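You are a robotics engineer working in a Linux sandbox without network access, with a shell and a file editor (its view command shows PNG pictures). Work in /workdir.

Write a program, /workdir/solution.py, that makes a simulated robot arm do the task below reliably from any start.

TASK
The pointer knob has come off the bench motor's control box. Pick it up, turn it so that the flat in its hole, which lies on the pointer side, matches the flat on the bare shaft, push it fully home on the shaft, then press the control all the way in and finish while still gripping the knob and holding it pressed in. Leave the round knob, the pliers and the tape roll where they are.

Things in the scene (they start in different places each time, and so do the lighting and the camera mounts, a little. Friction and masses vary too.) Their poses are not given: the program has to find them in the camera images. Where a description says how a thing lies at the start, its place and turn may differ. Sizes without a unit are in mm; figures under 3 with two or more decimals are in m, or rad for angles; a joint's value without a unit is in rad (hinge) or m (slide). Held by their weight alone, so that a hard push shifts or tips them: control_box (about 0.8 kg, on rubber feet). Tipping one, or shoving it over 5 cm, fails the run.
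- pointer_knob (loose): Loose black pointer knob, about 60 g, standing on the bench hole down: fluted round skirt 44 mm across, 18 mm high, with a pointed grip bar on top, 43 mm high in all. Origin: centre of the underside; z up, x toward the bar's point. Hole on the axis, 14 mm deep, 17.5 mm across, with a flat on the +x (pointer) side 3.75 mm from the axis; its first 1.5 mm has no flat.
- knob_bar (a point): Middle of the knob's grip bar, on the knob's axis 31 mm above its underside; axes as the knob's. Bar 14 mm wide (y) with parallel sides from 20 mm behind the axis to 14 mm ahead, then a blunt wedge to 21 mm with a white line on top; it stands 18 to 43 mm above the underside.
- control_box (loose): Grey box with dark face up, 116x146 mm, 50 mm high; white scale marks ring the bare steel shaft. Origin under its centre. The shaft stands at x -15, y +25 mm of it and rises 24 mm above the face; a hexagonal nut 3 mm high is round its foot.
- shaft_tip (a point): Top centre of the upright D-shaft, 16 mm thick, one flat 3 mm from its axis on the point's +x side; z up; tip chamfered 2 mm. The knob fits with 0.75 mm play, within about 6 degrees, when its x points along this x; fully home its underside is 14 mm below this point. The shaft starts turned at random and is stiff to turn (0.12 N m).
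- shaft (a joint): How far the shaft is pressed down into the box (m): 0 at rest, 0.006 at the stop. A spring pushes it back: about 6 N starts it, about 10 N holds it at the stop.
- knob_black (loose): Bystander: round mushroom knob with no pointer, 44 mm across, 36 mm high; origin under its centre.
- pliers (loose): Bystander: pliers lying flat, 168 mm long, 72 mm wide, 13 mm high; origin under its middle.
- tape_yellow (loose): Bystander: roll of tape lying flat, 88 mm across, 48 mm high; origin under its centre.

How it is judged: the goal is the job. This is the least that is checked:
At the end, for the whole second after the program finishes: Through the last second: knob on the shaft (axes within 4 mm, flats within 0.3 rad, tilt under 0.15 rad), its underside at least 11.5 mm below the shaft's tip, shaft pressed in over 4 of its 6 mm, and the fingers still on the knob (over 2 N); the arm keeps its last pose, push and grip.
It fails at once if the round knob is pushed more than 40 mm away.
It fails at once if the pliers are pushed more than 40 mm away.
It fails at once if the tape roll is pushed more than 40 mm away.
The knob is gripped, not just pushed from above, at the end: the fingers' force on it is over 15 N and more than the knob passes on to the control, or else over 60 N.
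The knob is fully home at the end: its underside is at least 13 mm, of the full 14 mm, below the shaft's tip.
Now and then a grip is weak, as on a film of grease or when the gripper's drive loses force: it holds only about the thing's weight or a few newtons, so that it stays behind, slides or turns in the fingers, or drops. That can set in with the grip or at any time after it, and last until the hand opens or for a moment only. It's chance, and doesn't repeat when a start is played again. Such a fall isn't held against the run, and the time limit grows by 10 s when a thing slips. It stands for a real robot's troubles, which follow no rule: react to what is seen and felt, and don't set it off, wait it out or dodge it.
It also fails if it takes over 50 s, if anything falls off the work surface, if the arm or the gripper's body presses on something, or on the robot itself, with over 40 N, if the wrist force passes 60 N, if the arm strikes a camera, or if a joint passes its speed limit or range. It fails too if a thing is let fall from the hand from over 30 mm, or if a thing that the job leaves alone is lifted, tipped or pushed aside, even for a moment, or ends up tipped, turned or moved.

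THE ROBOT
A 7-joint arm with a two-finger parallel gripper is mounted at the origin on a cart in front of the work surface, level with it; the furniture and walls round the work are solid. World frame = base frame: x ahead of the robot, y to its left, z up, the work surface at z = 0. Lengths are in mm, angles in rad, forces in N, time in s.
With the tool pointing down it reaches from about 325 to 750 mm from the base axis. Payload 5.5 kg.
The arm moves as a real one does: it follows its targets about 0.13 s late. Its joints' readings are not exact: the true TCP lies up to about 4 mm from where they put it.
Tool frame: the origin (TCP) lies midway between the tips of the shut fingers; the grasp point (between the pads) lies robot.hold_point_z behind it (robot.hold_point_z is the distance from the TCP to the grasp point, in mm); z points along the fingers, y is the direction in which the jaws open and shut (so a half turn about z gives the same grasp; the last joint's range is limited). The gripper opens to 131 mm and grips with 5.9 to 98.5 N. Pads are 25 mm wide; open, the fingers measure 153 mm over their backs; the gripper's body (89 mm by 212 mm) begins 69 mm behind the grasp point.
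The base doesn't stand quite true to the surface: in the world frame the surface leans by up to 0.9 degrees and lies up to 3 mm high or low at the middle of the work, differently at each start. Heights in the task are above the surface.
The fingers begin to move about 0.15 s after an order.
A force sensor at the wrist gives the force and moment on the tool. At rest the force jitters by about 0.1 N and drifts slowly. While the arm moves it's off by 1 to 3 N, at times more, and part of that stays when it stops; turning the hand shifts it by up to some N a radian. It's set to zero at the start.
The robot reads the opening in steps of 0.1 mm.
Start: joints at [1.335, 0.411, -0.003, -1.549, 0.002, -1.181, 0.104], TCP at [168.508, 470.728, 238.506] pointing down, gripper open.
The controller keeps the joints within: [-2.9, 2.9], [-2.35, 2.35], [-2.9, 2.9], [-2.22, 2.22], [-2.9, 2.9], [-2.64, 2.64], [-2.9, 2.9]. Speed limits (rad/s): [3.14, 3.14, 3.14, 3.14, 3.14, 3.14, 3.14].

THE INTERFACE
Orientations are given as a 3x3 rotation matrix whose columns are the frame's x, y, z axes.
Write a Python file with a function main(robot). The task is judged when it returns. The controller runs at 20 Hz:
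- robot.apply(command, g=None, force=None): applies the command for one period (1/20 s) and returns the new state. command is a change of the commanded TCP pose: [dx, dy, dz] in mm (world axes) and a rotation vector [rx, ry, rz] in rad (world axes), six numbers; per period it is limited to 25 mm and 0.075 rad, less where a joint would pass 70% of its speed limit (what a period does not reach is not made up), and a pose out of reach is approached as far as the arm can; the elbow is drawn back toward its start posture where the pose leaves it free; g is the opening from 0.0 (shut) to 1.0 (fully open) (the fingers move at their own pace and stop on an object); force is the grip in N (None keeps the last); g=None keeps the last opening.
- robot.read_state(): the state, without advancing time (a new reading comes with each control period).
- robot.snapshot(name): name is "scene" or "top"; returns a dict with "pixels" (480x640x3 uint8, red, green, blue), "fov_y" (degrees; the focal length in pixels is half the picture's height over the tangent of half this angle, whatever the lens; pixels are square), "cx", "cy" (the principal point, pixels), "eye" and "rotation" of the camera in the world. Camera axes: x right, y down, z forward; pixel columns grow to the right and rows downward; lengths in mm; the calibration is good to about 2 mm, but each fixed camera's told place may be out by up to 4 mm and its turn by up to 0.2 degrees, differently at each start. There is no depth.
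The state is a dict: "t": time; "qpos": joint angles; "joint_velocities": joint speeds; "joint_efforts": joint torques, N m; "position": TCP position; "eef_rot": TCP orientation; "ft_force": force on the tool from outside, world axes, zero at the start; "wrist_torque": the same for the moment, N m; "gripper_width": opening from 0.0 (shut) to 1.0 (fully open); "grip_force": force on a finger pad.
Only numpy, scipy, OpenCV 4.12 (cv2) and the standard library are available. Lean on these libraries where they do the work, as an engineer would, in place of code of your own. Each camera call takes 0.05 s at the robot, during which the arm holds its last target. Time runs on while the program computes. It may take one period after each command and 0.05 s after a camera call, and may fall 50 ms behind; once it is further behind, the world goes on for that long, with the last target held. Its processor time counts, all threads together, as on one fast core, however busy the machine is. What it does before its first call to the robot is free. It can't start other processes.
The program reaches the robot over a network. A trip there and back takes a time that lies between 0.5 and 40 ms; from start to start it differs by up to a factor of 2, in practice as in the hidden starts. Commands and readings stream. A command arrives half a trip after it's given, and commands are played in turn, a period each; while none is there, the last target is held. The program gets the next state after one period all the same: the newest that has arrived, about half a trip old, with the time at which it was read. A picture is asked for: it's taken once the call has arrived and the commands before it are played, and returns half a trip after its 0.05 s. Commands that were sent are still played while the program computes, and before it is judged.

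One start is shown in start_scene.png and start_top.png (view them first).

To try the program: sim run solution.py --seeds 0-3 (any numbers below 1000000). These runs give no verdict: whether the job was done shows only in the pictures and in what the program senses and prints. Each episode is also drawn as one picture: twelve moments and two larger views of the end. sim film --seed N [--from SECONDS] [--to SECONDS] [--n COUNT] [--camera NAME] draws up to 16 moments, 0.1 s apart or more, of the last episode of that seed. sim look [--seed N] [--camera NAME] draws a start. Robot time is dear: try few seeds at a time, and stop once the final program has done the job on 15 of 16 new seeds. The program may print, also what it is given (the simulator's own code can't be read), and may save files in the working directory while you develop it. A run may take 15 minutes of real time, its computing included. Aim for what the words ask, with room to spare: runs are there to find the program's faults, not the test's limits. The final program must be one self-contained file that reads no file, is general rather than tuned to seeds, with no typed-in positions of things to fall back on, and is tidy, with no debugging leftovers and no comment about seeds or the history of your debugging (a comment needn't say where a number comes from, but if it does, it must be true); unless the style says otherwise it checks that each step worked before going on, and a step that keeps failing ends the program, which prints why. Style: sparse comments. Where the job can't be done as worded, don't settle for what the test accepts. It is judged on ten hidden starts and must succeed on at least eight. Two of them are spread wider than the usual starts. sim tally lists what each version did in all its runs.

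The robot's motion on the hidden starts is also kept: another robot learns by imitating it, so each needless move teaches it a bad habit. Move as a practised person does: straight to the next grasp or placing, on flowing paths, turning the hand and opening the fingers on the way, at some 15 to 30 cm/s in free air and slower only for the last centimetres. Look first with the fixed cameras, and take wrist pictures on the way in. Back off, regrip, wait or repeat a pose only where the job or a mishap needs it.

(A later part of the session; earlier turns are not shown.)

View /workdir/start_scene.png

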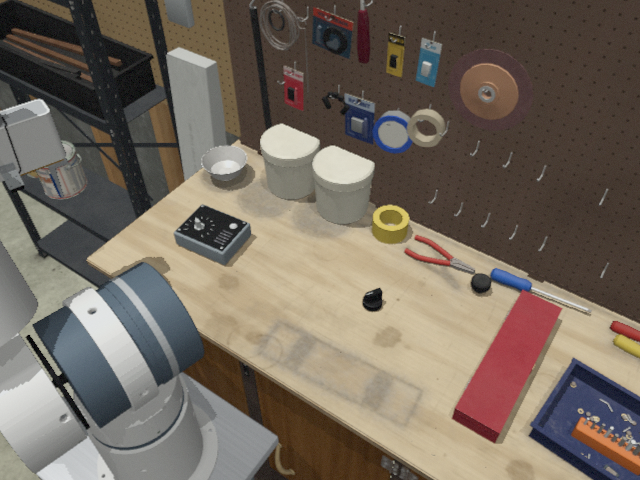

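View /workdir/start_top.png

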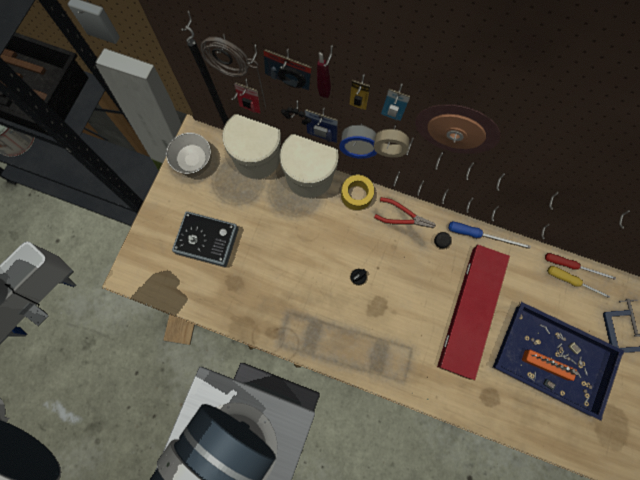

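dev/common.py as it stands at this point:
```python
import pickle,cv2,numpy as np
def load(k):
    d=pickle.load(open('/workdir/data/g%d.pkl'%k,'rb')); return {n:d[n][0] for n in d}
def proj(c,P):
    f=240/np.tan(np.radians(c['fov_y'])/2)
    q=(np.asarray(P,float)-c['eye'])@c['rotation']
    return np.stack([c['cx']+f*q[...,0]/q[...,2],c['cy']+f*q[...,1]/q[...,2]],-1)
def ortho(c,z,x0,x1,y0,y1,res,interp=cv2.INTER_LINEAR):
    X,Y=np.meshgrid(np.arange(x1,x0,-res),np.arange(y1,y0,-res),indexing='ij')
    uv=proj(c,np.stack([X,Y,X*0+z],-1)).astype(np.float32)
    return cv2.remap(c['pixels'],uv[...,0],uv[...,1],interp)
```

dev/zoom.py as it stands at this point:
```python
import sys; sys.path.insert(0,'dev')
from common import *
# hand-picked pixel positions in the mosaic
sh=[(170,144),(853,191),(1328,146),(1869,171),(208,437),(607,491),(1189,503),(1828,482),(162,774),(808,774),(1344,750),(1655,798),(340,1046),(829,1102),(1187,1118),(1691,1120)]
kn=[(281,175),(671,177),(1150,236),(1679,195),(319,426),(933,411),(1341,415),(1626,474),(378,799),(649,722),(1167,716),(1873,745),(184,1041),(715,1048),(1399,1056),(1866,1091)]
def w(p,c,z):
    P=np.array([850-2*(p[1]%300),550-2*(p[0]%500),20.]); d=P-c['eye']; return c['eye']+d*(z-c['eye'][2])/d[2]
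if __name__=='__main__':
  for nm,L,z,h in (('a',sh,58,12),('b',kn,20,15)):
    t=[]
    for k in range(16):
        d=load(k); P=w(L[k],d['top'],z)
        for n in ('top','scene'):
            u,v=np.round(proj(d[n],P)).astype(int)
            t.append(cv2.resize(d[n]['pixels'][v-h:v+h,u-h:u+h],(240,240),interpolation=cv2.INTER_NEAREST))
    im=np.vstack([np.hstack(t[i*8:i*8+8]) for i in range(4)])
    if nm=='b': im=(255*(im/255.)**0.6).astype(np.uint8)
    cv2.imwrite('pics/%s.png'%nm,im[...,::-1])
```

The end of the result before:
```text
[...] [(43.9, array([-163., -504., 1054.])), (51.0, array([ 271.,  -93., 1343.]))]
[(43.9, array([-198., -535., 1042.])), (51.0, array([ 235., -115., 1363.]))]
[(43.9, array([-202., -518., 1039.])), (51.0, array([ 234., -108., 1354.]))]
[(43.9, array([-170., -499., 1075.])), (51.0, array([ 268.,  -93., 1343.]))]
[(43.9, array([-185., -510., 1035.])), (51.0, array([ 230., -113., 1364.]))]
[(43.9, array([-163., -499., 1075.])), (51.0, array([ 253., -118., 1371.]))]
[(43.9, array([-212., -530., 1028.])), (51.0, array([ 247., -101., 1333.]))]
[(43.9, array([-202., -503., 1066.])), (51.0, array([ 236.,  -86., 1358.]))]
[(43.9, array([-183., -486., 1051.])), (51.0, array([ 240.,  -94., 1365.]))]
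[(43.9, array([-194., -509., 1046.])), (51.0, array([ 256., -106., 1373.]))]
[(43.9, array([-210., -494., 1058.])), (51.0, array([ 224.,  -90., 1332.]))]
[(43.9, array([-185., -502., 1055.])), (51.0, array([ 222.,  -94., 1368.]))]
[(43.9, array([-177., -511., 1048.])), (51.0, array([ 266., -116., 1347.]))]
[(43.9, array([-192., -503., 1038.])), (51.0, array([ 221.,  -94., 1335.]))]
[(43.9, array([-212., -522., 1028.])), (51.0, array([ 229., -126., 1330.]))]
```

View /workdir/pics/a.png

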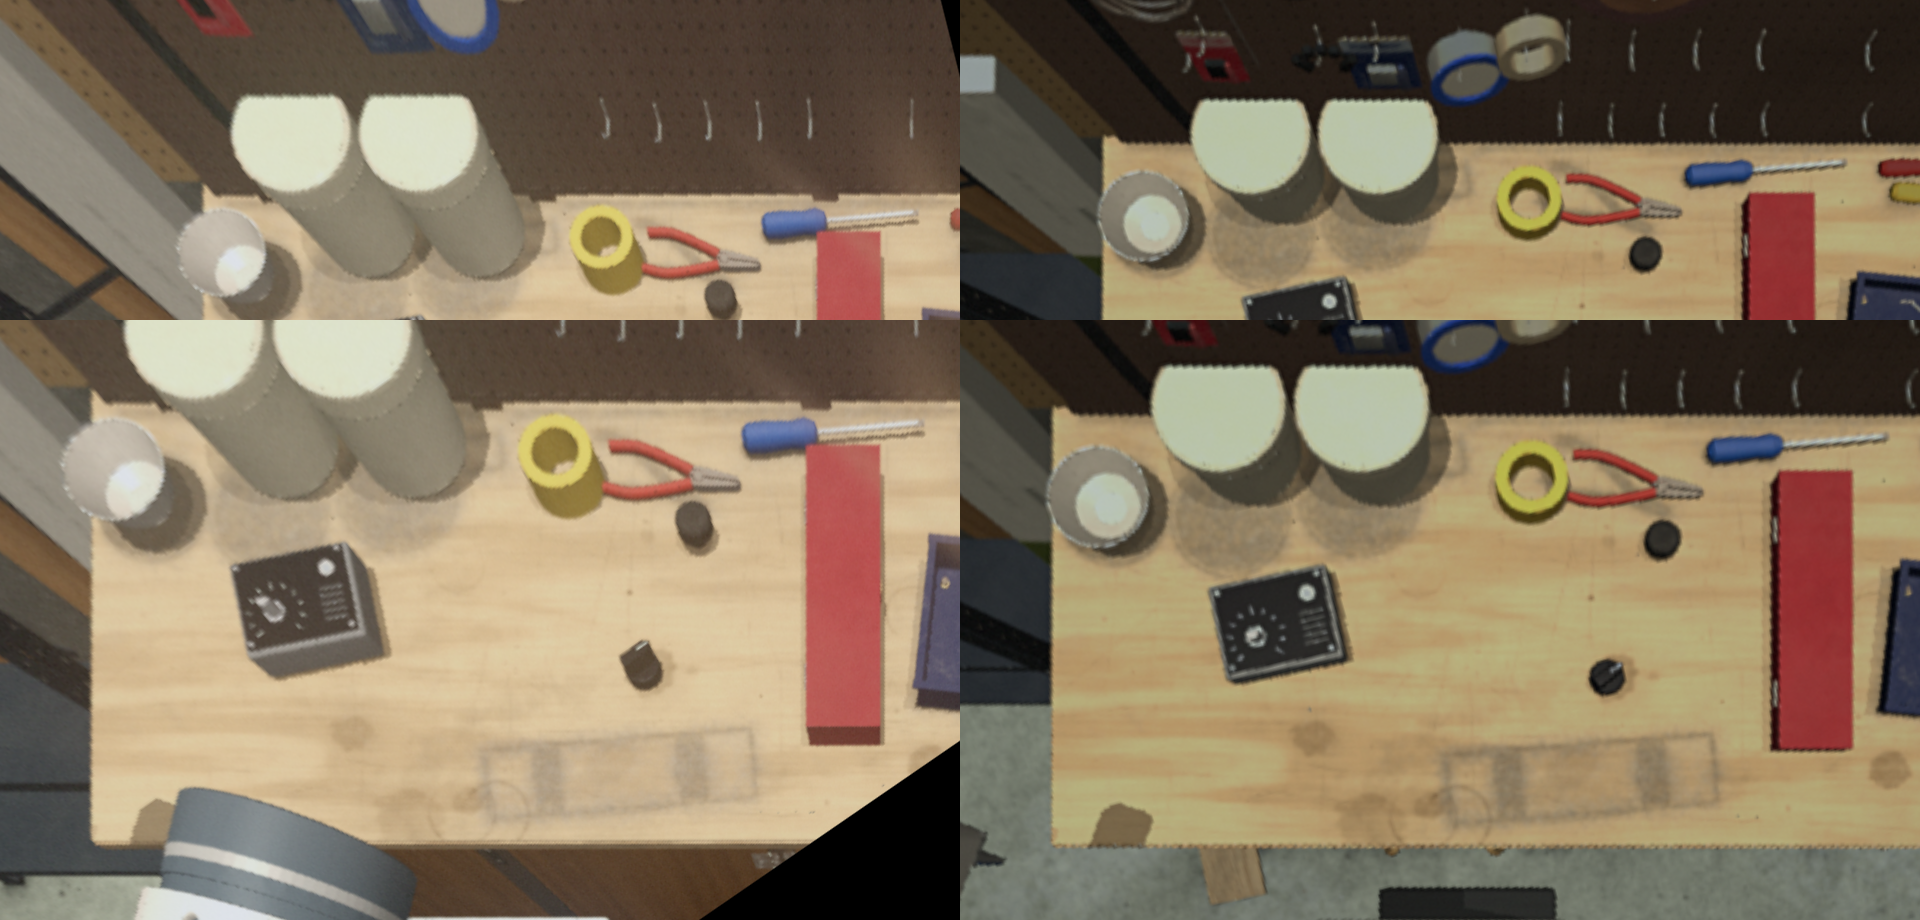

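```bash
cd /workdir; cat > dev/per.py <<'E'
import numpy as np, cv2
from scipy.optimize import least_squares
cv2.setNumThreads(1)
FACE_Z=50.; TIP_Z=74.
def rot2(a):
    c,s=np.cos(a),np.sin(a); return np.array([[c,-s],[s,c]])
def wrap(a): return (a+np.pi)%(2*np.pi)-np.pi
def circle(r,n=20,at=(0,0),phase=0.):
    a=phase+np.arange(n)*2*np.pi/n
    return np.c_[r*np.cos(a),r*np.sin(a)]+at
def rect(x0,x1,y0,y1): return np.array([[x0,y0],[x1,y0],[x1,y1],[x0,y1]],float)
def at_z(xy,z): return np.c_[xy,np.full(len(xy),z)]
class View:
    def __init__(s,shot):
        s.rgb=shot['pixels']; s.eye=np.array(shot['eye'],float); s.R=np.array(shot['rotation'])
        s.f=240/np.tan(np.radians(shot['fov_y'])/2); s.c=np.array([shot['cx'],shot['cy']])
    def project(s,P):
        q=(P-s.eye)@s.R; return s.c+s.f*q[...,:2]/q[...,2:]
    def on_plane(s,P,z): return s.eye+(P-s.eye)*(z-s.eye[2])/(P[2]-s.eye[2])
    def plan(s,origin,shape,res,z,yaw=0.):
        A=np.c_[at_z(rot2(yaw).T*res,0).T,np.r_[origin,z]-s.eye]
        K=np.array([[s.f,0,s.c[0]],[0,s.f,s.c[1]],[0,0,1]])
        return cv2.warpPerspective(s.rgb,K@s.R.T@A,shape,flags=cv2.INTER_LINEAR|cv2.WARP_INVERSE_MAP)
def marks():
    return [rect(28,38 if i%5==0 else 35,-1,1)@rot2(np.radians(27*i)).T for i in range(-5,6)]
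SH=np.array([-15,25.])
NUT=circle(14,6,phase=np.pi/2)
def face_template():
    S=8; im=np.zeros((140*S,110*S),np.float32)
    def draw(p,v): cv2.fillConvexPoly(im,np.round(((p+[55,70])*S-.5)*16).astype(np.int32),v,shift=4)
    for m in marks(): draw(m+SH,.8)
    for x in (-46,46):
        for y in (-61,61): draw(circle(3.5,at=(x,y)),.9)
    draw(circle(10,at=(25,-45)),1.)
    for x in (2,-7,-16,-25,-34): draw(rect(x-1.2,x+1.2,-59,-31),.35)
    draw(NUT+SH,.8)
    return cv2.GaussianBlur(cv2.resize(im,(110,140),interpolation=cv2.INTER_AREA),(0,0),1.5)
FACE=face_template()

class Patch:
    SS=8
    def __init__(s,view,P,half,blur=0.5):
        s.view=view; s.o=np.round(view.project(P)).astype(int)-half; s.n=2*half+1; s.blur=blur
        s.rgb=view.rgb[s.o[1]:s.o[1]+s.n,s.o[0]:s.o[0]+s.n].astype(np.float32)
        s.gray=s.rgb.mean(2).ravel()
        i=np.arange(s.n*s.SS)//s.SS; s.cell=(i[:,None]*s.n+i).ravel()
    def clear(s): s.lab=np.zeros((s.n*s.SS,)*2,np.uint8)
    def px(s,P): return np.round(((s.view.project(P)-s.o+.5)*s.SS-.5)*16).astype(np.int32)
    def fill(s,P,label): cv2.fillConvexPoly(s.lab,s.px(P),int(label),shift=4)
    def sides(s,lo,hi,label,nb=8):
        e=np.roll(lo,-1,0)-lo; n=np.cross(e,hi-lo)
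        a,b=s.px(lo),s.px(hi); Q=np.stack([a,np.roll(a,-1,0),np.roll(b,-1,0),b],1)
        vis=((s.view.eye-lo)*n).sum(1)>0
        bins=np.round(np.arctan2(n[:,1],n[:,0])/(2*np.pi)*nb).astype(int)%nb
        for i in np.flatnonzero(vis): cv2.fillConvexPoly(s.lab,Q[i],int(label+bins[i]),shift=4)
    def cover(s,table):
        L=len(table)
        C=np.bincount(s.cell*L+s.lab.ravel(),minlength=s.n**2*L).reshape(-1,L)@table/s.SS**2
        return cv2.GaussianBlur(C.reshape(s.n,s.n,-1),(5,5),s.blur).reshape(s.n**2,-1)
def dshape(r,flat,n=14):
    a=np.linspace(np.arccos(flat/r),2*np.pi-np.arccos(flat/r),n); return np.c_[r*np.cos(a),r*np.sin(a)]
E
cat > dev/t1.py <<'E'
import sys; sys.path.insert(0,'dev')
from common import *; from per import *; from zoom import sh,w
import pickle
def boxfit(v,xy,yaw):
    for it in range(2):
        o=xy+rot2(yaw)@[-74.5,-89.5]
        im=v.plan(o,(150,180),1.,FACE_Z,yaw).mean(2).astype(np.float32)
        T=FACE[6:-6,6:-6]
        M=np.array([[1,0,26],[0,1,26]],np.float32)
        if it==0:
            r=cv2.matchTemplate(im,T,cv2.TM_CCOEFF_NORMED); _,_,_,l=cv2.minMaxLoc(r); M[:,2]=l
        mask=np.ones(im.shape,np.uint8)
        tip=(v.on_plane(np.r_[xy+rot2(yaw)@SH,TIP_Z],FACE_Z)[:2]-o)@rot2(yaw)
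        if it: cv2.line(mask,(60,115),tuple(tip.round().astype(int).tolist()),0,22)
        cc,M=cv2.findTransformECC(T,im,M,cv2.MOTION_EUCLIDEAN,(3,30,1e-4),mask,1)
        xy=o+rot2(yaw)@(M@[48.5,63.5,1]); yaw+=np.arctan2(M[1,0],M[0,0])
    return xy,yaw,cc
yaws=[-19.4,17.8,7.7,3,-17,15.5,-4.6,-11,11.5,2.2,4,-19,-13,-9.6,15,-18.4]
out={}
for k in range(16):
    d=load(k); P=w(sh[k],d['top'],55); a=np.radians(yaws[k])
    for n in ('top','scene'):
        xy,yaw,cc=boxfit(View(d[n]),P[:2]-rot2(a)@SH,a); out[k,n]=(xy+rot2(yaw)@SH,yaw)
        print(k,n,out[k,n][0].round(1),round(np.degrees(yaw),2),round(cc,3))
pickle.dump(out,open('data/box.pkl','wb'))
E
python3 dev/t1.py
cat > dev/t2.py <<'E'
import sys; sys.path.insert(0,'dev')
from common import *; from per import *
import pickle,time
B=pickle.load(open('data/box.pkl','rb'))
NB=24
an=np.arange(NB)*2*np.pi/NB
# labels: 0 face,1 marks,2 nut top,3 shaft top,4.. sides, 4+NB.. chamfer, 4+2NB nut sides
T=np.zeros((4+2*NB+1,7)); T[0,0]=T[1,1]=T[2,2]=T[3,3]=1
T[4:4+NB,4]=1;T[4:4+NB,5]=np.cos(an);T[4:4+NB,6]=np.sin(an)
T[4+NB:4+2*NB]=T[4:4+NB]*.5; T[4+NB:4+2*NB,3]=.5; T[-1,4]=1
G=dict(nut=14,nz=3,r=8,flat=3,cf=2,cr=2,blur=.5,tip=24,cw=.5,mw=1.,du=0,dv=0)
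def model(p,xy,yaw,th,G,lean=(0,0)):
    p.blur=G['blur']; p.clear()
    for m in marks(): p.fill(at_z(m@rot2(yaw).T+xy,50),1)
    nut=circle(G['nut'],6,phase=np.pi/2)@rot2(yaw).T+xy
    p.sides(at_z(nut,50),at_z(nut,50+G['nz']),4+2*NB,1); p.fill(at_z(nut,50+G['nz']),2)
    D=dshape(G['r'],G['flat'])@rot2(th).T+xy; E=dshape(G['r']-G['cr'],G['flat']-G['cf'])@rot2(th).T+xy+lean
    z=50+G['tip']
    p.sides(at_z(D,50+G['nz']),at_z(D+lean,z-2),4,NB); p.sides(at_z(D+lean,z-2),at_z(E,z),4+NB,NB); p.fill(at_z(E,z),3)
    T[4+NB:4+2*NB]=T[4:4+NB]*(1-G['cw']); T[4+NB:4+2*NB,3]=G['cw']
    A=p.cover(T)
    c=np.linalg.solve(A.T@A+np.diag([0,0,0,0,0,.05,.05])+1e-6*np.eye(7),A.T@p.gray)
    return A@c,c
def fit(p,xy,yaw,G,th0=None):
    def res(x):
        m,c=model(p,xy+x[:2],yaw,x[2],G); return (m-p.gray)/(c[3]-c[0])
    if th0 is None:
        ths=np.radians(np.arange(0,360,15)); cs=[(res([0,0,t])**2).sum() for t in ths]; th0=ths[np.argmin(cs)]
    def jac(x): return np.stack([(res(x+d)-res(x-d))/(2*d.sum()) for d in np.diag([.3,.3,.1])],1)
    r=least_squares(res,[0,0,th0],jac,max_nfev=8,x_scale=[1,1,.3])
    return r.x,2*r.cost
if __name__=='__main__':
  t=[]
  for k in range(16):
    d=load(k); s=''
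    for n in ('top','scene'):
        xy,yaw=B[k,n]; p=Patch(View(d[n]),np.r_[xy,60],9); t0=time.time()
        x,c=fit(p,xy,yaw,G); s+=' | %5.2f %5.2f th %6.1f c %.2f t %.2f'%(x[0],x[1],np.degrees(x[2])%360,c,time.time()-t0)
        m,_=model(p,xy+x[:2],yaw,x[2],G)
        t+= [cv2.resize(np.clip(a.reshape(p.n,p.n),0,255).astype(np.uint8),(152,152),interpolation=0) for a in (p.gray,m,128+2*(p.gray-m))]
    print(k,s,round(np.degrees(yaw)))
  cv2.imwrite('pics/a.png',np.vstack([np.hstack(t[i*12:i*12+12]) for i in range(8)]))
E
python3 dev/t2.py
```

View /workdir/pics/a.png

```text
0 top [555.2 202.3] -19.83 0.945
0 scene [554.2 206. ] -19.9 0.944
1 top [ 461.8 -153.8] 17.62 0.926
1 scene [ 467.3 -156.6] 17.44 0.928
2 top [ 549.8 -105.8] 7.26 0.943
2 scene [ 543.7 -102. ] 7.21 0.931
3 top [ 500.4 -186.2] 3.16 0.932
3 scene [ 499.5 -183.8] 3.22 0.938
4 top [568.3 129.6] -17.27 0.95
4 scene [570.9 133.2] -17.07 0.931
5 top [462.4 325.1] 15.37 0.961
5 scene [464.7 328.7] 15.37 0.93
6 top [438.6 165.6] -5.35 0.967
6 scene [443.6 171.6] -5.42 0.943
7 top [ 479.3 -106. ] -11.22 0.954
7 scene [ 475.3 -106.3] -11.75 0.945
8 top [494.9 218.5] 11.2 0.962
8 scene [500.7 220.7] 11.49 0.954
9 top [493.5 -67. ] 1.73 0.955
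9 scene [488.7 -63.3] 1.87 0.933
10 top [ 542.5 -137.5] 3.81 0.922
10 scene [ 546.8 -134.9] 3.55 0.931
11 top [448.6 232.7] -19.15 0.935
11 scene [446.7 231.1] -18.93 0.906
12 top [ 549.9 -128.5] -13.19 0.968
12 scene [ 552.6 -130.9] -12.8 0.937
13 top [ 440.8 -107.7] -9.9 0.954
13 scene [ 439.9 -106.1] -10.08 0.938
14 top [409.3 170.5] 14.75 0.952
14 scene [412.  170.6] 15.08 0.955
15 top [406.2 161.2] -18.38 0.97
15 scene [408.8 157.7] -19.01 0.938
0  | -0.59 -0.06 th  350.2 c 2.22 t 0.04 | -0.79 -0.34 th  358.9 c 7.86 t 0.05 -20
1  | -0.01 -0.34 th  254.1 c 2.93 t 0.04 | -0.43 -0.56 th  348.7 c 3.77 t 0.04 17
2  | -0.44  0.14 th   18.0 c 2.16 t 0.04 | -0.71 -0.27 th   22.8 c 3.40 t 0.03 7
3  | -0.56  0.05 th  310.1 c 2.82 t 0.03 | -0.84 -0.52 th  335.2 c 2.60 t 0.04 3
4  | -0.38 -0.23 th  329.8 c 1.63 t 0.04 | -1.19 -0.49 th  346.4 c 6.14 t 0.04 -17
5  | -0.21 -0.49 th    7.4 c 1.36 t 0.04 | -0.53 -0.45 th   14.4 c 1.86 t 0.04 15
6  | -0.27 -0.23 th  327.7 c 1.43 t 0.04 | -0.84 -0.30 th  324.7 c 2.30 t 0.04 -5
7  | -0.56 -0.15 th  325.2 c 2.12 t 0.04 | -0.59 -0.43 th  342.1 c 2.69 t 0.03 -12
8  | -0.28 -0.17 th  356.3 c 1.70 t 0.03 | -0.59 -0.42 th    3.6 c 1.39 t 0.04 11
9  | -0.02  0.05 th   60.1 c 1.99 t 0.04 | -0.52 -0.05 th  357.7 c 2.03 t 0.05 2
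10  | -0.64 -0.10 th   20.5 c 2.41 t 0.05 | -0.55 -0.20 th   21.0 c 1.88 t 0.03 4
11  | -0.31 -0.31 th  329.5 c 1.79 t 0.04 | -0.71 -0.74 th  336.9 c 9.88 t 0.04 -19
12  | -0.31  0.26 th  297.2 c 1.93 t 0.04 | -0.93 -0.02 th    9.6 c 2.08 t 0.04 -13
13  | -0.19 -0.01 th  282.7 c 2.28 t 0.04 | -0.38 -0.10 th   16.5 c 1.89 t 0.04 -10
14  | -0.59 -0.36 th   30.5 c 2.44 t 0.04 | -0.99 -0.68 th   35.5 c 1.77 t 0.04 15
15  | -0.26  0.02 th  354.9 c 1.33 t 0.04 | -0.78 -0.41 th    8.3 c 4.38 t 0.04 -19
```

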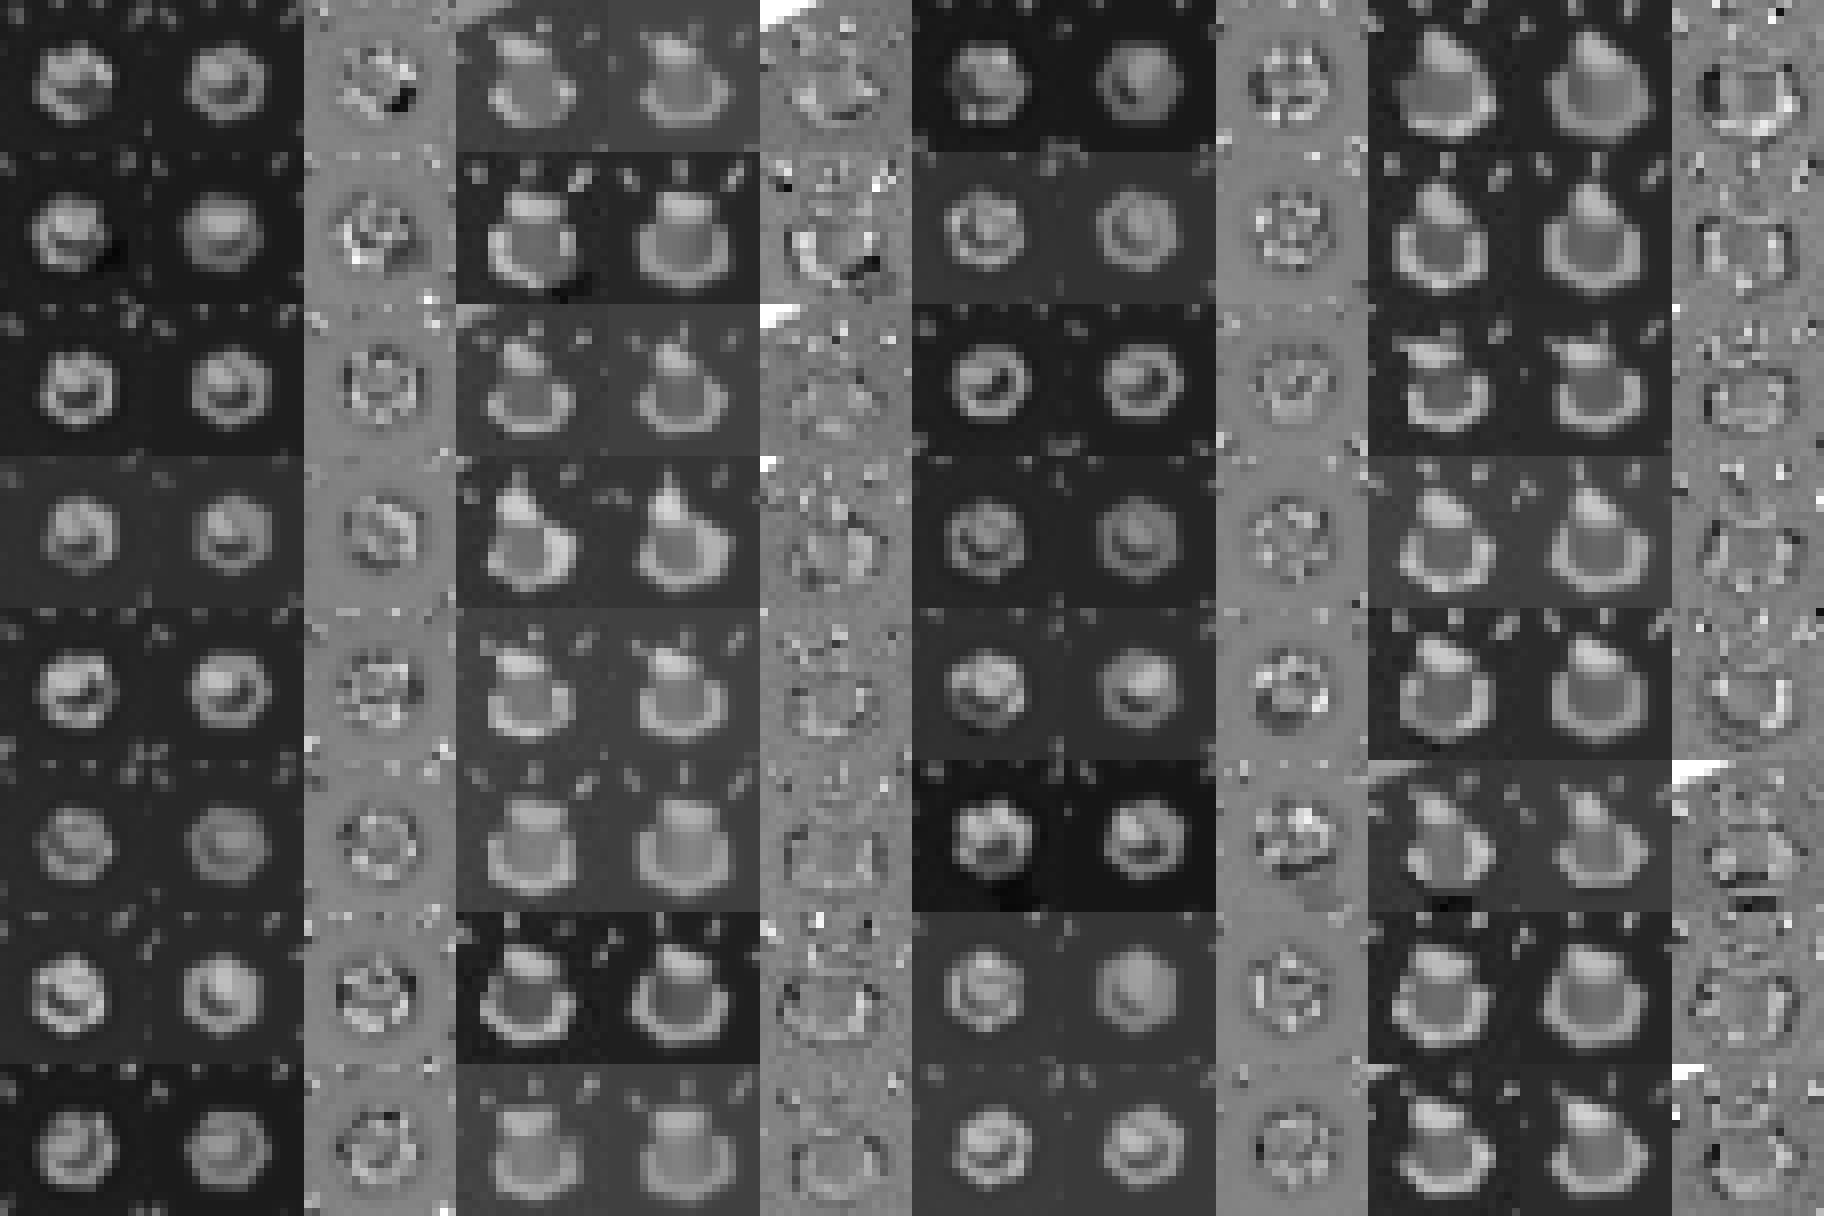

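```bash
cd /workdir; cat > dev/t3.py <<'E'
import sys; sys.path.insert(0,'dev')
from common import *
np.set_printoptions(linewidth=220)
t=[]
for k in (0,8,3):
  d=load(k)
  for n in ('top','scene'):
    c=d[n]; print(n,c['cx'],c['cy'])
    u,v=np.round(proj(c,[774,75,152])).astype(int)
    t.append(cv2.resize(c['pixels'][v-12:v+12,u-24:u+24],None,fx=18,fy=18,interpolation=0))
    if k==0: print(c['pixels'][v-7:v+8,u-14:u+14,1])
cv2.imwrite('pics/a.png',np.vstack([np.hstack(t[i*2:i*2+2]) for i in range(3)])[...,::-1])
E
python3 dev/t3.py
```

View /workdir/pics/a.png

```text
top 315.2907995684753 232.16224845775508
[[128 123 111  47  40  40  28  29  31  32  33  36  38  35  34  32  30  27  26  25  32  41  48  52  56  55  41  34]
 [191 192 179 125 123 113  47  39  39  28  30  30  33  35  35  36  36  34  30  26  26  24  26  30  42  46  36  33]
 [188 189 188 187 192 181 127 121 110  46  38  38  27  29  32  34  34  34  34  32  35  31  27  27  25  26  30  34]
 [183 183 186 188 191 191 189 190 177 125 120 110  47  40  38  27  28  33  34  35  34  36  36  34  36  34  32  32]
 [182 183 185 187 186 186 188 189 189 188 188 177 126 121 112  49  40  40  27  29  31  34  35  36  33  36  34  33]
 [185 185 186 186 185 185 185 186 185 185 184 187 187 191 178 125 122 110  46  36  40  27  30  31  36  35  35  33]
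 [187 187 186 186 184 184 183 183 182 181 182 184 186 188 188 187 190 178 124 121 111  49  39  28  28  31  34  35]
 [186 186 185 185 184 185 183 183 183 182 182 183 185 186 187 188 190 189 187 190 179 129 113  47  39  39  27  29]
 [187 185 184 184 182 185 185 184 182 184 184 186 186 188 188 188 188 187 188 188 191 190 179 125 121 109  47  38]
 [188 187 184 183 184 184 185 184 184 185 185 187 188 188 189 189 189 188 188 187 186 189 189 186 189 178 126 121]
 [190 188 185 187 187 186 186 185 187 186 187 187 188 189 188 189 189 189 190 187 187 186 186 186 188 190 189 191]
 [191 189 188 189 189 189 188 187 187 187 186 188 188 188 187 187 189 189 188 188 189 187 184 183 185 186 188 189]
 [192 190 189 192 188 188 189 189 187 188 189 189 189 188 187 186 187 186 187 188 189 188 184 183 183 183 183 185]
 [189 189 189 190 189 188 187 187 188 189 189 189 188 187 187 186 185 183 184 186 188 187 186 184 183 184 185 184]
 [189 188 186 189 189 188 187 187 187 189 189 189 188 186 186 187 186 185 185 186 187 188 187 187 185 186 186 184]]
scene 325.86720201159557 234.28994038435934
[[133 100  70  71  68  74  68  71  72  72  71  71  71  69  72  70  73  68  66  68  67  68  68  73  70  70  70  71]
 [211 175 135 103  76  71  69  68  76  76  70  71  71  71  70  71  72  66  73  69  72  68  70  68  68  70  67  65]
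 [210 209 209 174 137 104  68  69  69  71  71  72  70  72  73  68  67  70  73  67  70  71  71  72  69  66  64  60]
 [208 209 211 210 211 176 133 132 104  72  68  68  67  68  71  71  72  71  73  70  70  71  69  69  71  70  63  61]
 [210 211 210 212 211 211 209 211 172 132  99  71  75  71  69  70  71  69  70  73  70  70  71  67  70  71  69  71]
 [210 210 211 210 210 209 211 210 210 209 173 133 134 103  73  71  70  72  71  75  70  71  70  66  68  69  70  69]
 [210 210 209 210 210 209 209 208 208 208 208 208 210 171 134 104  69  70  70  70  71  72  74  70  68  73  70  71]
 [211 210 209 210 210 208 209 207 209 209 209 208 209 210 210 175 132 130  98  66  69  69  70  71  69  71  70  68]
 [211 210 209 210 210 210 210 209 210 211 211 211 212 211 210 211 210 208 172 131 101  68  72  71  68  71  71  71]
 [213 211 211 213 210 209 212 213 211 212 212 212 213 212 211 211 212 210 209 211 173 136 135 102  70  68  66  69]
 [214 213 211 211 212 213 211 211 211 211 213 212 212 211 214 211 212 211 212 211 210 210 210 174 131 102  66  68]
 [213 213 211 211 212 212 212 213 212 213 212 212 213 213 212 212 213 212 212 212 211 210 209 211 210 171 132 132]
 [212 212 213 212 211 213 214 213 212 212 212 211 211 211 209 210 211 211 212 212 211 211 209 209 211 210 209 208]
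 [213 212 212 212 214 213 213 212 213 213 212 212 212 210 209 211 210 211 212 213 210 210 209 209 210 209 209 210]
 [212 212 215 215 214 214 213 214 214 213 211 214 213 210 212 210 211 211 211 211 212 212 210 209 210 210 209 210]]
top 315.2907995684753 232.16224845775508
scene 325.86720201159557 234.28994038435934
top 315.2907995684753 232.16224845775508
scene 325.86720201159557 234.28994038435934
```

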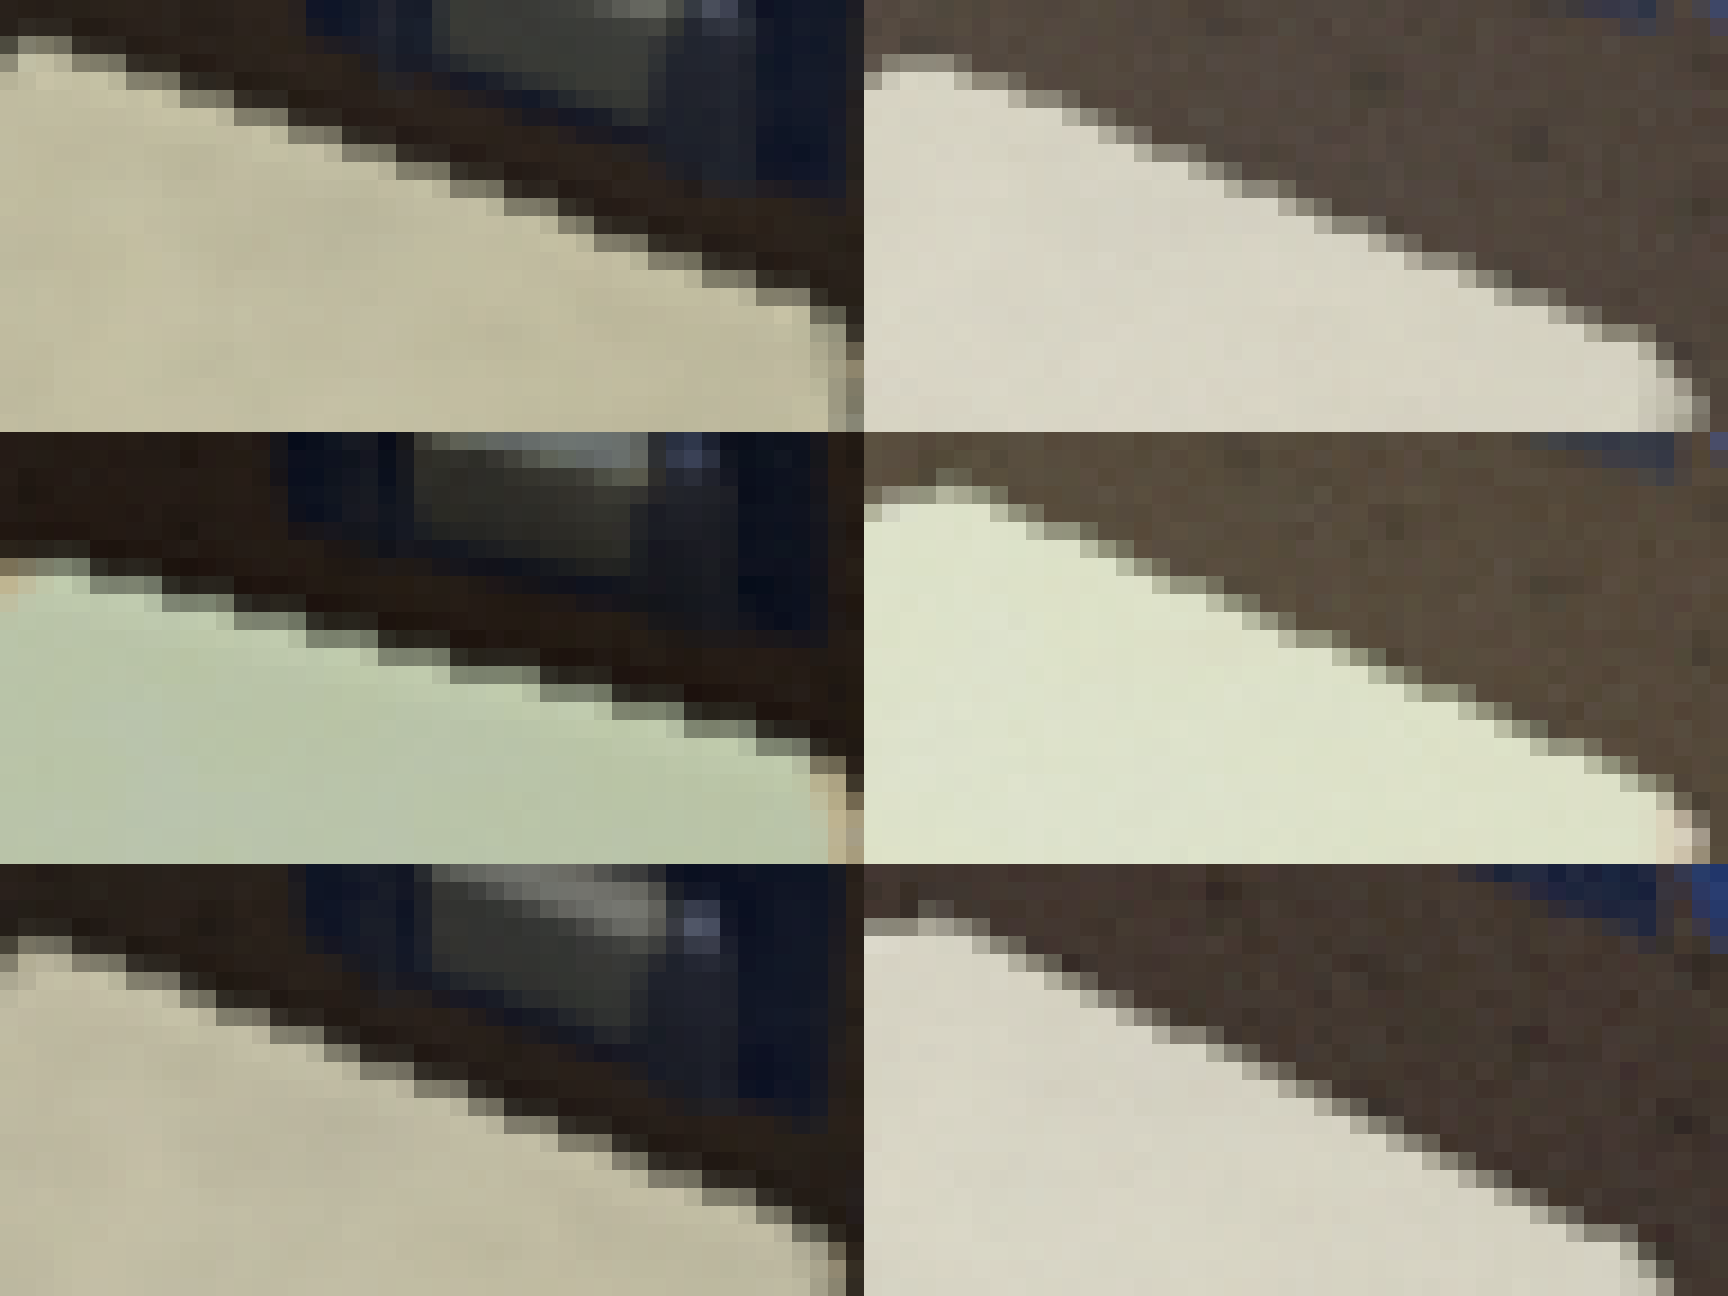

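```bash
cd /workdir; cat > dev/t4.py <<'E'
import sys; sys.path.insert(0,'dev')
from common import *; from per import *; from zoom import kn,w
import pickle,time
G=dict(r=21.5,rt=20.5,zs=15,tail=-20,hw=7,tip=21,tw=1.5,l0=2,l1=20,lw=1.3,blur=.55,top=43)
NB=12; an=np.arange(NB)*2*np.pi/NB
T=np.zeros((4+NB,7)); T[0,0]=1;T[1:,1]=1;T[1:3,2]=1;T[3,3]=1;T[4:,4]=np.cos(an);T[4:,5]=np.sin(an);T[2,6]=1
def draw(p,P,yaw,G):
    p.clear(); p.blur=G['blur']; R=rot2(yaw).T
    at=lambda xy,z: at_z(xy@R,z)+P
    p.sides(at(circle(G['r']),0),at(circle(G['r']),G['zs']),4,NB)
    p.sides(at(circle(G['r']),G['zs']),at(circle(G['rt']),18),4,NB); p.fill(at(circle(G['rt']),18),1)
    b=np.array([[G['tail'],-G['hw']],[14,-G['hw']],[G['tip'],-G['tw']],[G['tip'],G['tw']],[14,G['hw']],[G['tail'],G['hw']]])
    p.sides(at(b,18),at(b,G['top']),4,NB); p.fill(at(b,G['top']),2); p.fill(at(rect(G['l0'],G['l1'],-G['lw'],G['lw']),G['top']),3)
    return p.cover(T)
def backdrop(p,A):
    out=cv2.erode((A[:,0]>.97).astype(np.float32).reshape(p.n,p.n),np.ones((2,2)))
    out=(A[:,0]>.995).astype(np.float32).reshape(p.n,p.n)
    out=cv2.erode(out,cv2.getStructuringElement(cv2.MORPH_CROSS,(3,3)))
    g=p.gray.reshape(p.n,p.n); b=lambda a,s:cv2.GaussianBlur(a,(0,0),s)
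    f=(b(g*out,1.2)+1e-3*b(g*out,5))/(b(out,1.2)+1e-3*b(out,5)+1e-9)
    return np.where(out>0,g,f).ravel()
def model(p,P,yaw,G,bg):
    A=draw(p,P,yaw,G); y=p.gray-A[:,0]*bg; B=A[:,1:]
    c=np.linalg.solve(B.T@B+np.diag([1e-6,.5,1e-3,.5,.5,.5]),B.T@y); 
    if c[2]<0: c[2]=0
    return B@c+A[:,0]*bg,c
def fit(v,P,G,yaw=None):
    p=Patch(v,P+[0,0,20],17); bg=np.full(p.n**2,np.median(p.gray))
    def res(x): return (model(p,P+[x[0],x[1],0],x[2],G,bg)[0]-p.gray)/np.median(p.gray)
    def jac(x): return np.stack([(res(x+d)-res(x-d))/(2*d.sum()) for d in np.diag([.5,.5,.04])],1)
    x=np.zeros(3)
    for it in range(2):
        ths=np.radians(np.arange(0,360,15)); x[2]=ths[np.argmin([(res([x[0],x[1],t])**2).sum() for t in ths])]
        r=least_squares(res,x,jac,max_nfev=8,x_scale=[1,1,.1]); x=r.x
        bg=backdrop(p,draw(p,P+[x[0],x[1],0],x[2],G))
    r=least_squares(res,x,jac,max_nfev=8,x_scale=[1,1,.1]); x=r.x
    return p,P+[x[0],x[1],0],x[2],2*r.cost,bg
if __name__=='__main__':
  t=[];out={}; B=pickle.load(open('data/box.pkl','rb'))
  for k in range(16):
    d=load(k); s=''; P=w(kn[k],d['top'],20)*[1,1,0]
    for n in ('top','scene'):
        t0=time.time(); p,P,yaw,c,bg=fit(View(d[n]),P,G); m,cf=model(p,P,yaw,G,bg); out[k,n]=(P,yaw)
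        s+=' | %6.1f %6.1f th %6.1f c %.2f line %.0f t %.2f'%(P[0],P[1],np.degrees(yaw)%360,c,cf[2],time.time()-t0)
        t+= [cv2.resize(np.clip(a.reshape(p.n,p.n),0,255).astype(np.uint8),(140,140),interpolation=0) for a in (p.gray,m,128+2*(p.gray-m))]
        if n=='top': P=P+np.r_[B[k,'scene'][0]-B[k,'top'][0],0]
    print(k,s,(out[k,'scene'][0]-out[k,'top'][0])[:2].round(1),(B[k,'scene'][0]-B[k,'top'][0]).round(1))
  pickle.dump(out,open('data/knob.pkl','wb'))
  cv2.imwrite('pics/a.png',np.vstack([np.hstack(t[i*12:i*12+12]) for i in range(8)]))
E
python3 dev/t4.py
```

View /workdir/pics/a.png

```text
0  |  500.5   -9.9 th  201.3 c 2.08 line 183 t 0.11 |  497.5   -8.3 th   18.5 c 4.35 line 0 t 0.09 [-3.   1.5] [-1.   3.7]
1  |  497.8  209.8 th  354.9 c 2.37 line 113 t 0.09 |  502.9  206.4 th  358.4 c 4.57 line 188 t 0.09 [ 5.2 -3.5] [ 5.5 -2.8]
2  |  378.7  252.1 th   23.4 c 3.87 line 181 t 0.10 |  373.9  255.9 th   27.1 c 4.41 line 206 t 0.10 [-4.7  3.8] [-6.1  3.8]
3  |  459.0  195.5 th  176.1 c 1.76 line 148 t 0.10 |  457.5  196.2 th  178.4 c 4.82 line 145 t 0.11 [-1.4  0.7] [-1.   2.3]
4  |  598.7  -86.6 th  151.9 c 1.30 line 154 t 0.08 |  602.0  -84.2 th  151.8 c 1.98 line 130 t 0.09 [3.3 2.4] [2.5 3.5]
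5  |  630.5 -316.2 th   83.5 c 2.23 line 129 t 0.11 |  631.6 -317.1 th   78.6 c 7.77 line 166 t 0.11 [ 1.2 -0.9] [2.3 3.6]
6  |  621.6 -132.4 th  137.4 c 1.08 line 92 t 0.10 |  624.4 -128.8 th  136.2 c 2.58 line 144 t 0.09 [2.9 3.6] [5. 6.]
7  |  503.8  301.8 th   80.4 c 1.26 line 148 t 0.10 |  502.2  302.2 th   74.4 c 0.94 line 163 t 0.09 [-1.6  0.4] [-4.1 -0.2]
8  |  452.4 -207.1 th  306.7 c 1.24 line 179 t 0.09 |  458.4 -205.9 th  310.1 c 2.01 line 143 t 0.09 [6.  1.2] [5.8 2.2]
9  |  606.1  256.2 th  357.1 c 4.05 line 159 t 0.10 |  600.7  259.8 th    1.1 c 4.30 line 197 t 0.08 [-5.4  3.6] [-4.8  3.8]
10  |  619.9  217.8 th  103.9 c 0.82 line 156 t 0.09 |  624.5  222.2 th  101.7 c 1.34 line 146 t 0.10 [4.6 4.4] [4.2 2.6]
11  |  561.5 -195.8 th  162.6 c 2.39 line 138 t 0.09 |  560.8 -196.0 th  163.5 c 5.16 line 151 t 0.10 [-0.7 -0.3] [-1.9 -1.6]
12  |  570.1  184.5 th  226.6 c 1.85 line 158 t 0.10 |  569.6  180.4 th  226.3 c 1.11 line 90 t 0.09 [-0.5 -4.2] [ 2.8 -2.3]
13  |  555.9  120.9 th   60.4 c 0.94 line 144 t 0.09 |  554.0  121.8 th   59.9 c 2.58 line 200 t 0.09 [-1.9  0.9] [-1.   1.5]
14  |  540.9 -247.9 th  297.0 c 3.00 line 204 t 0.10 |  543.4 -248.1 th  304.2 c 2.29 line 138 t 0.10 [ 2.5 -0.2] [2.7 0. ]
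15  |  470.6 -181.1 th  260.3 c 1.53 line 140 t 0.11 |  469.3 -186.9 th   76.3 c 7.78 line 21 t 0.11 [-1.3 -5.7] [ 2.7 -3.5]
```

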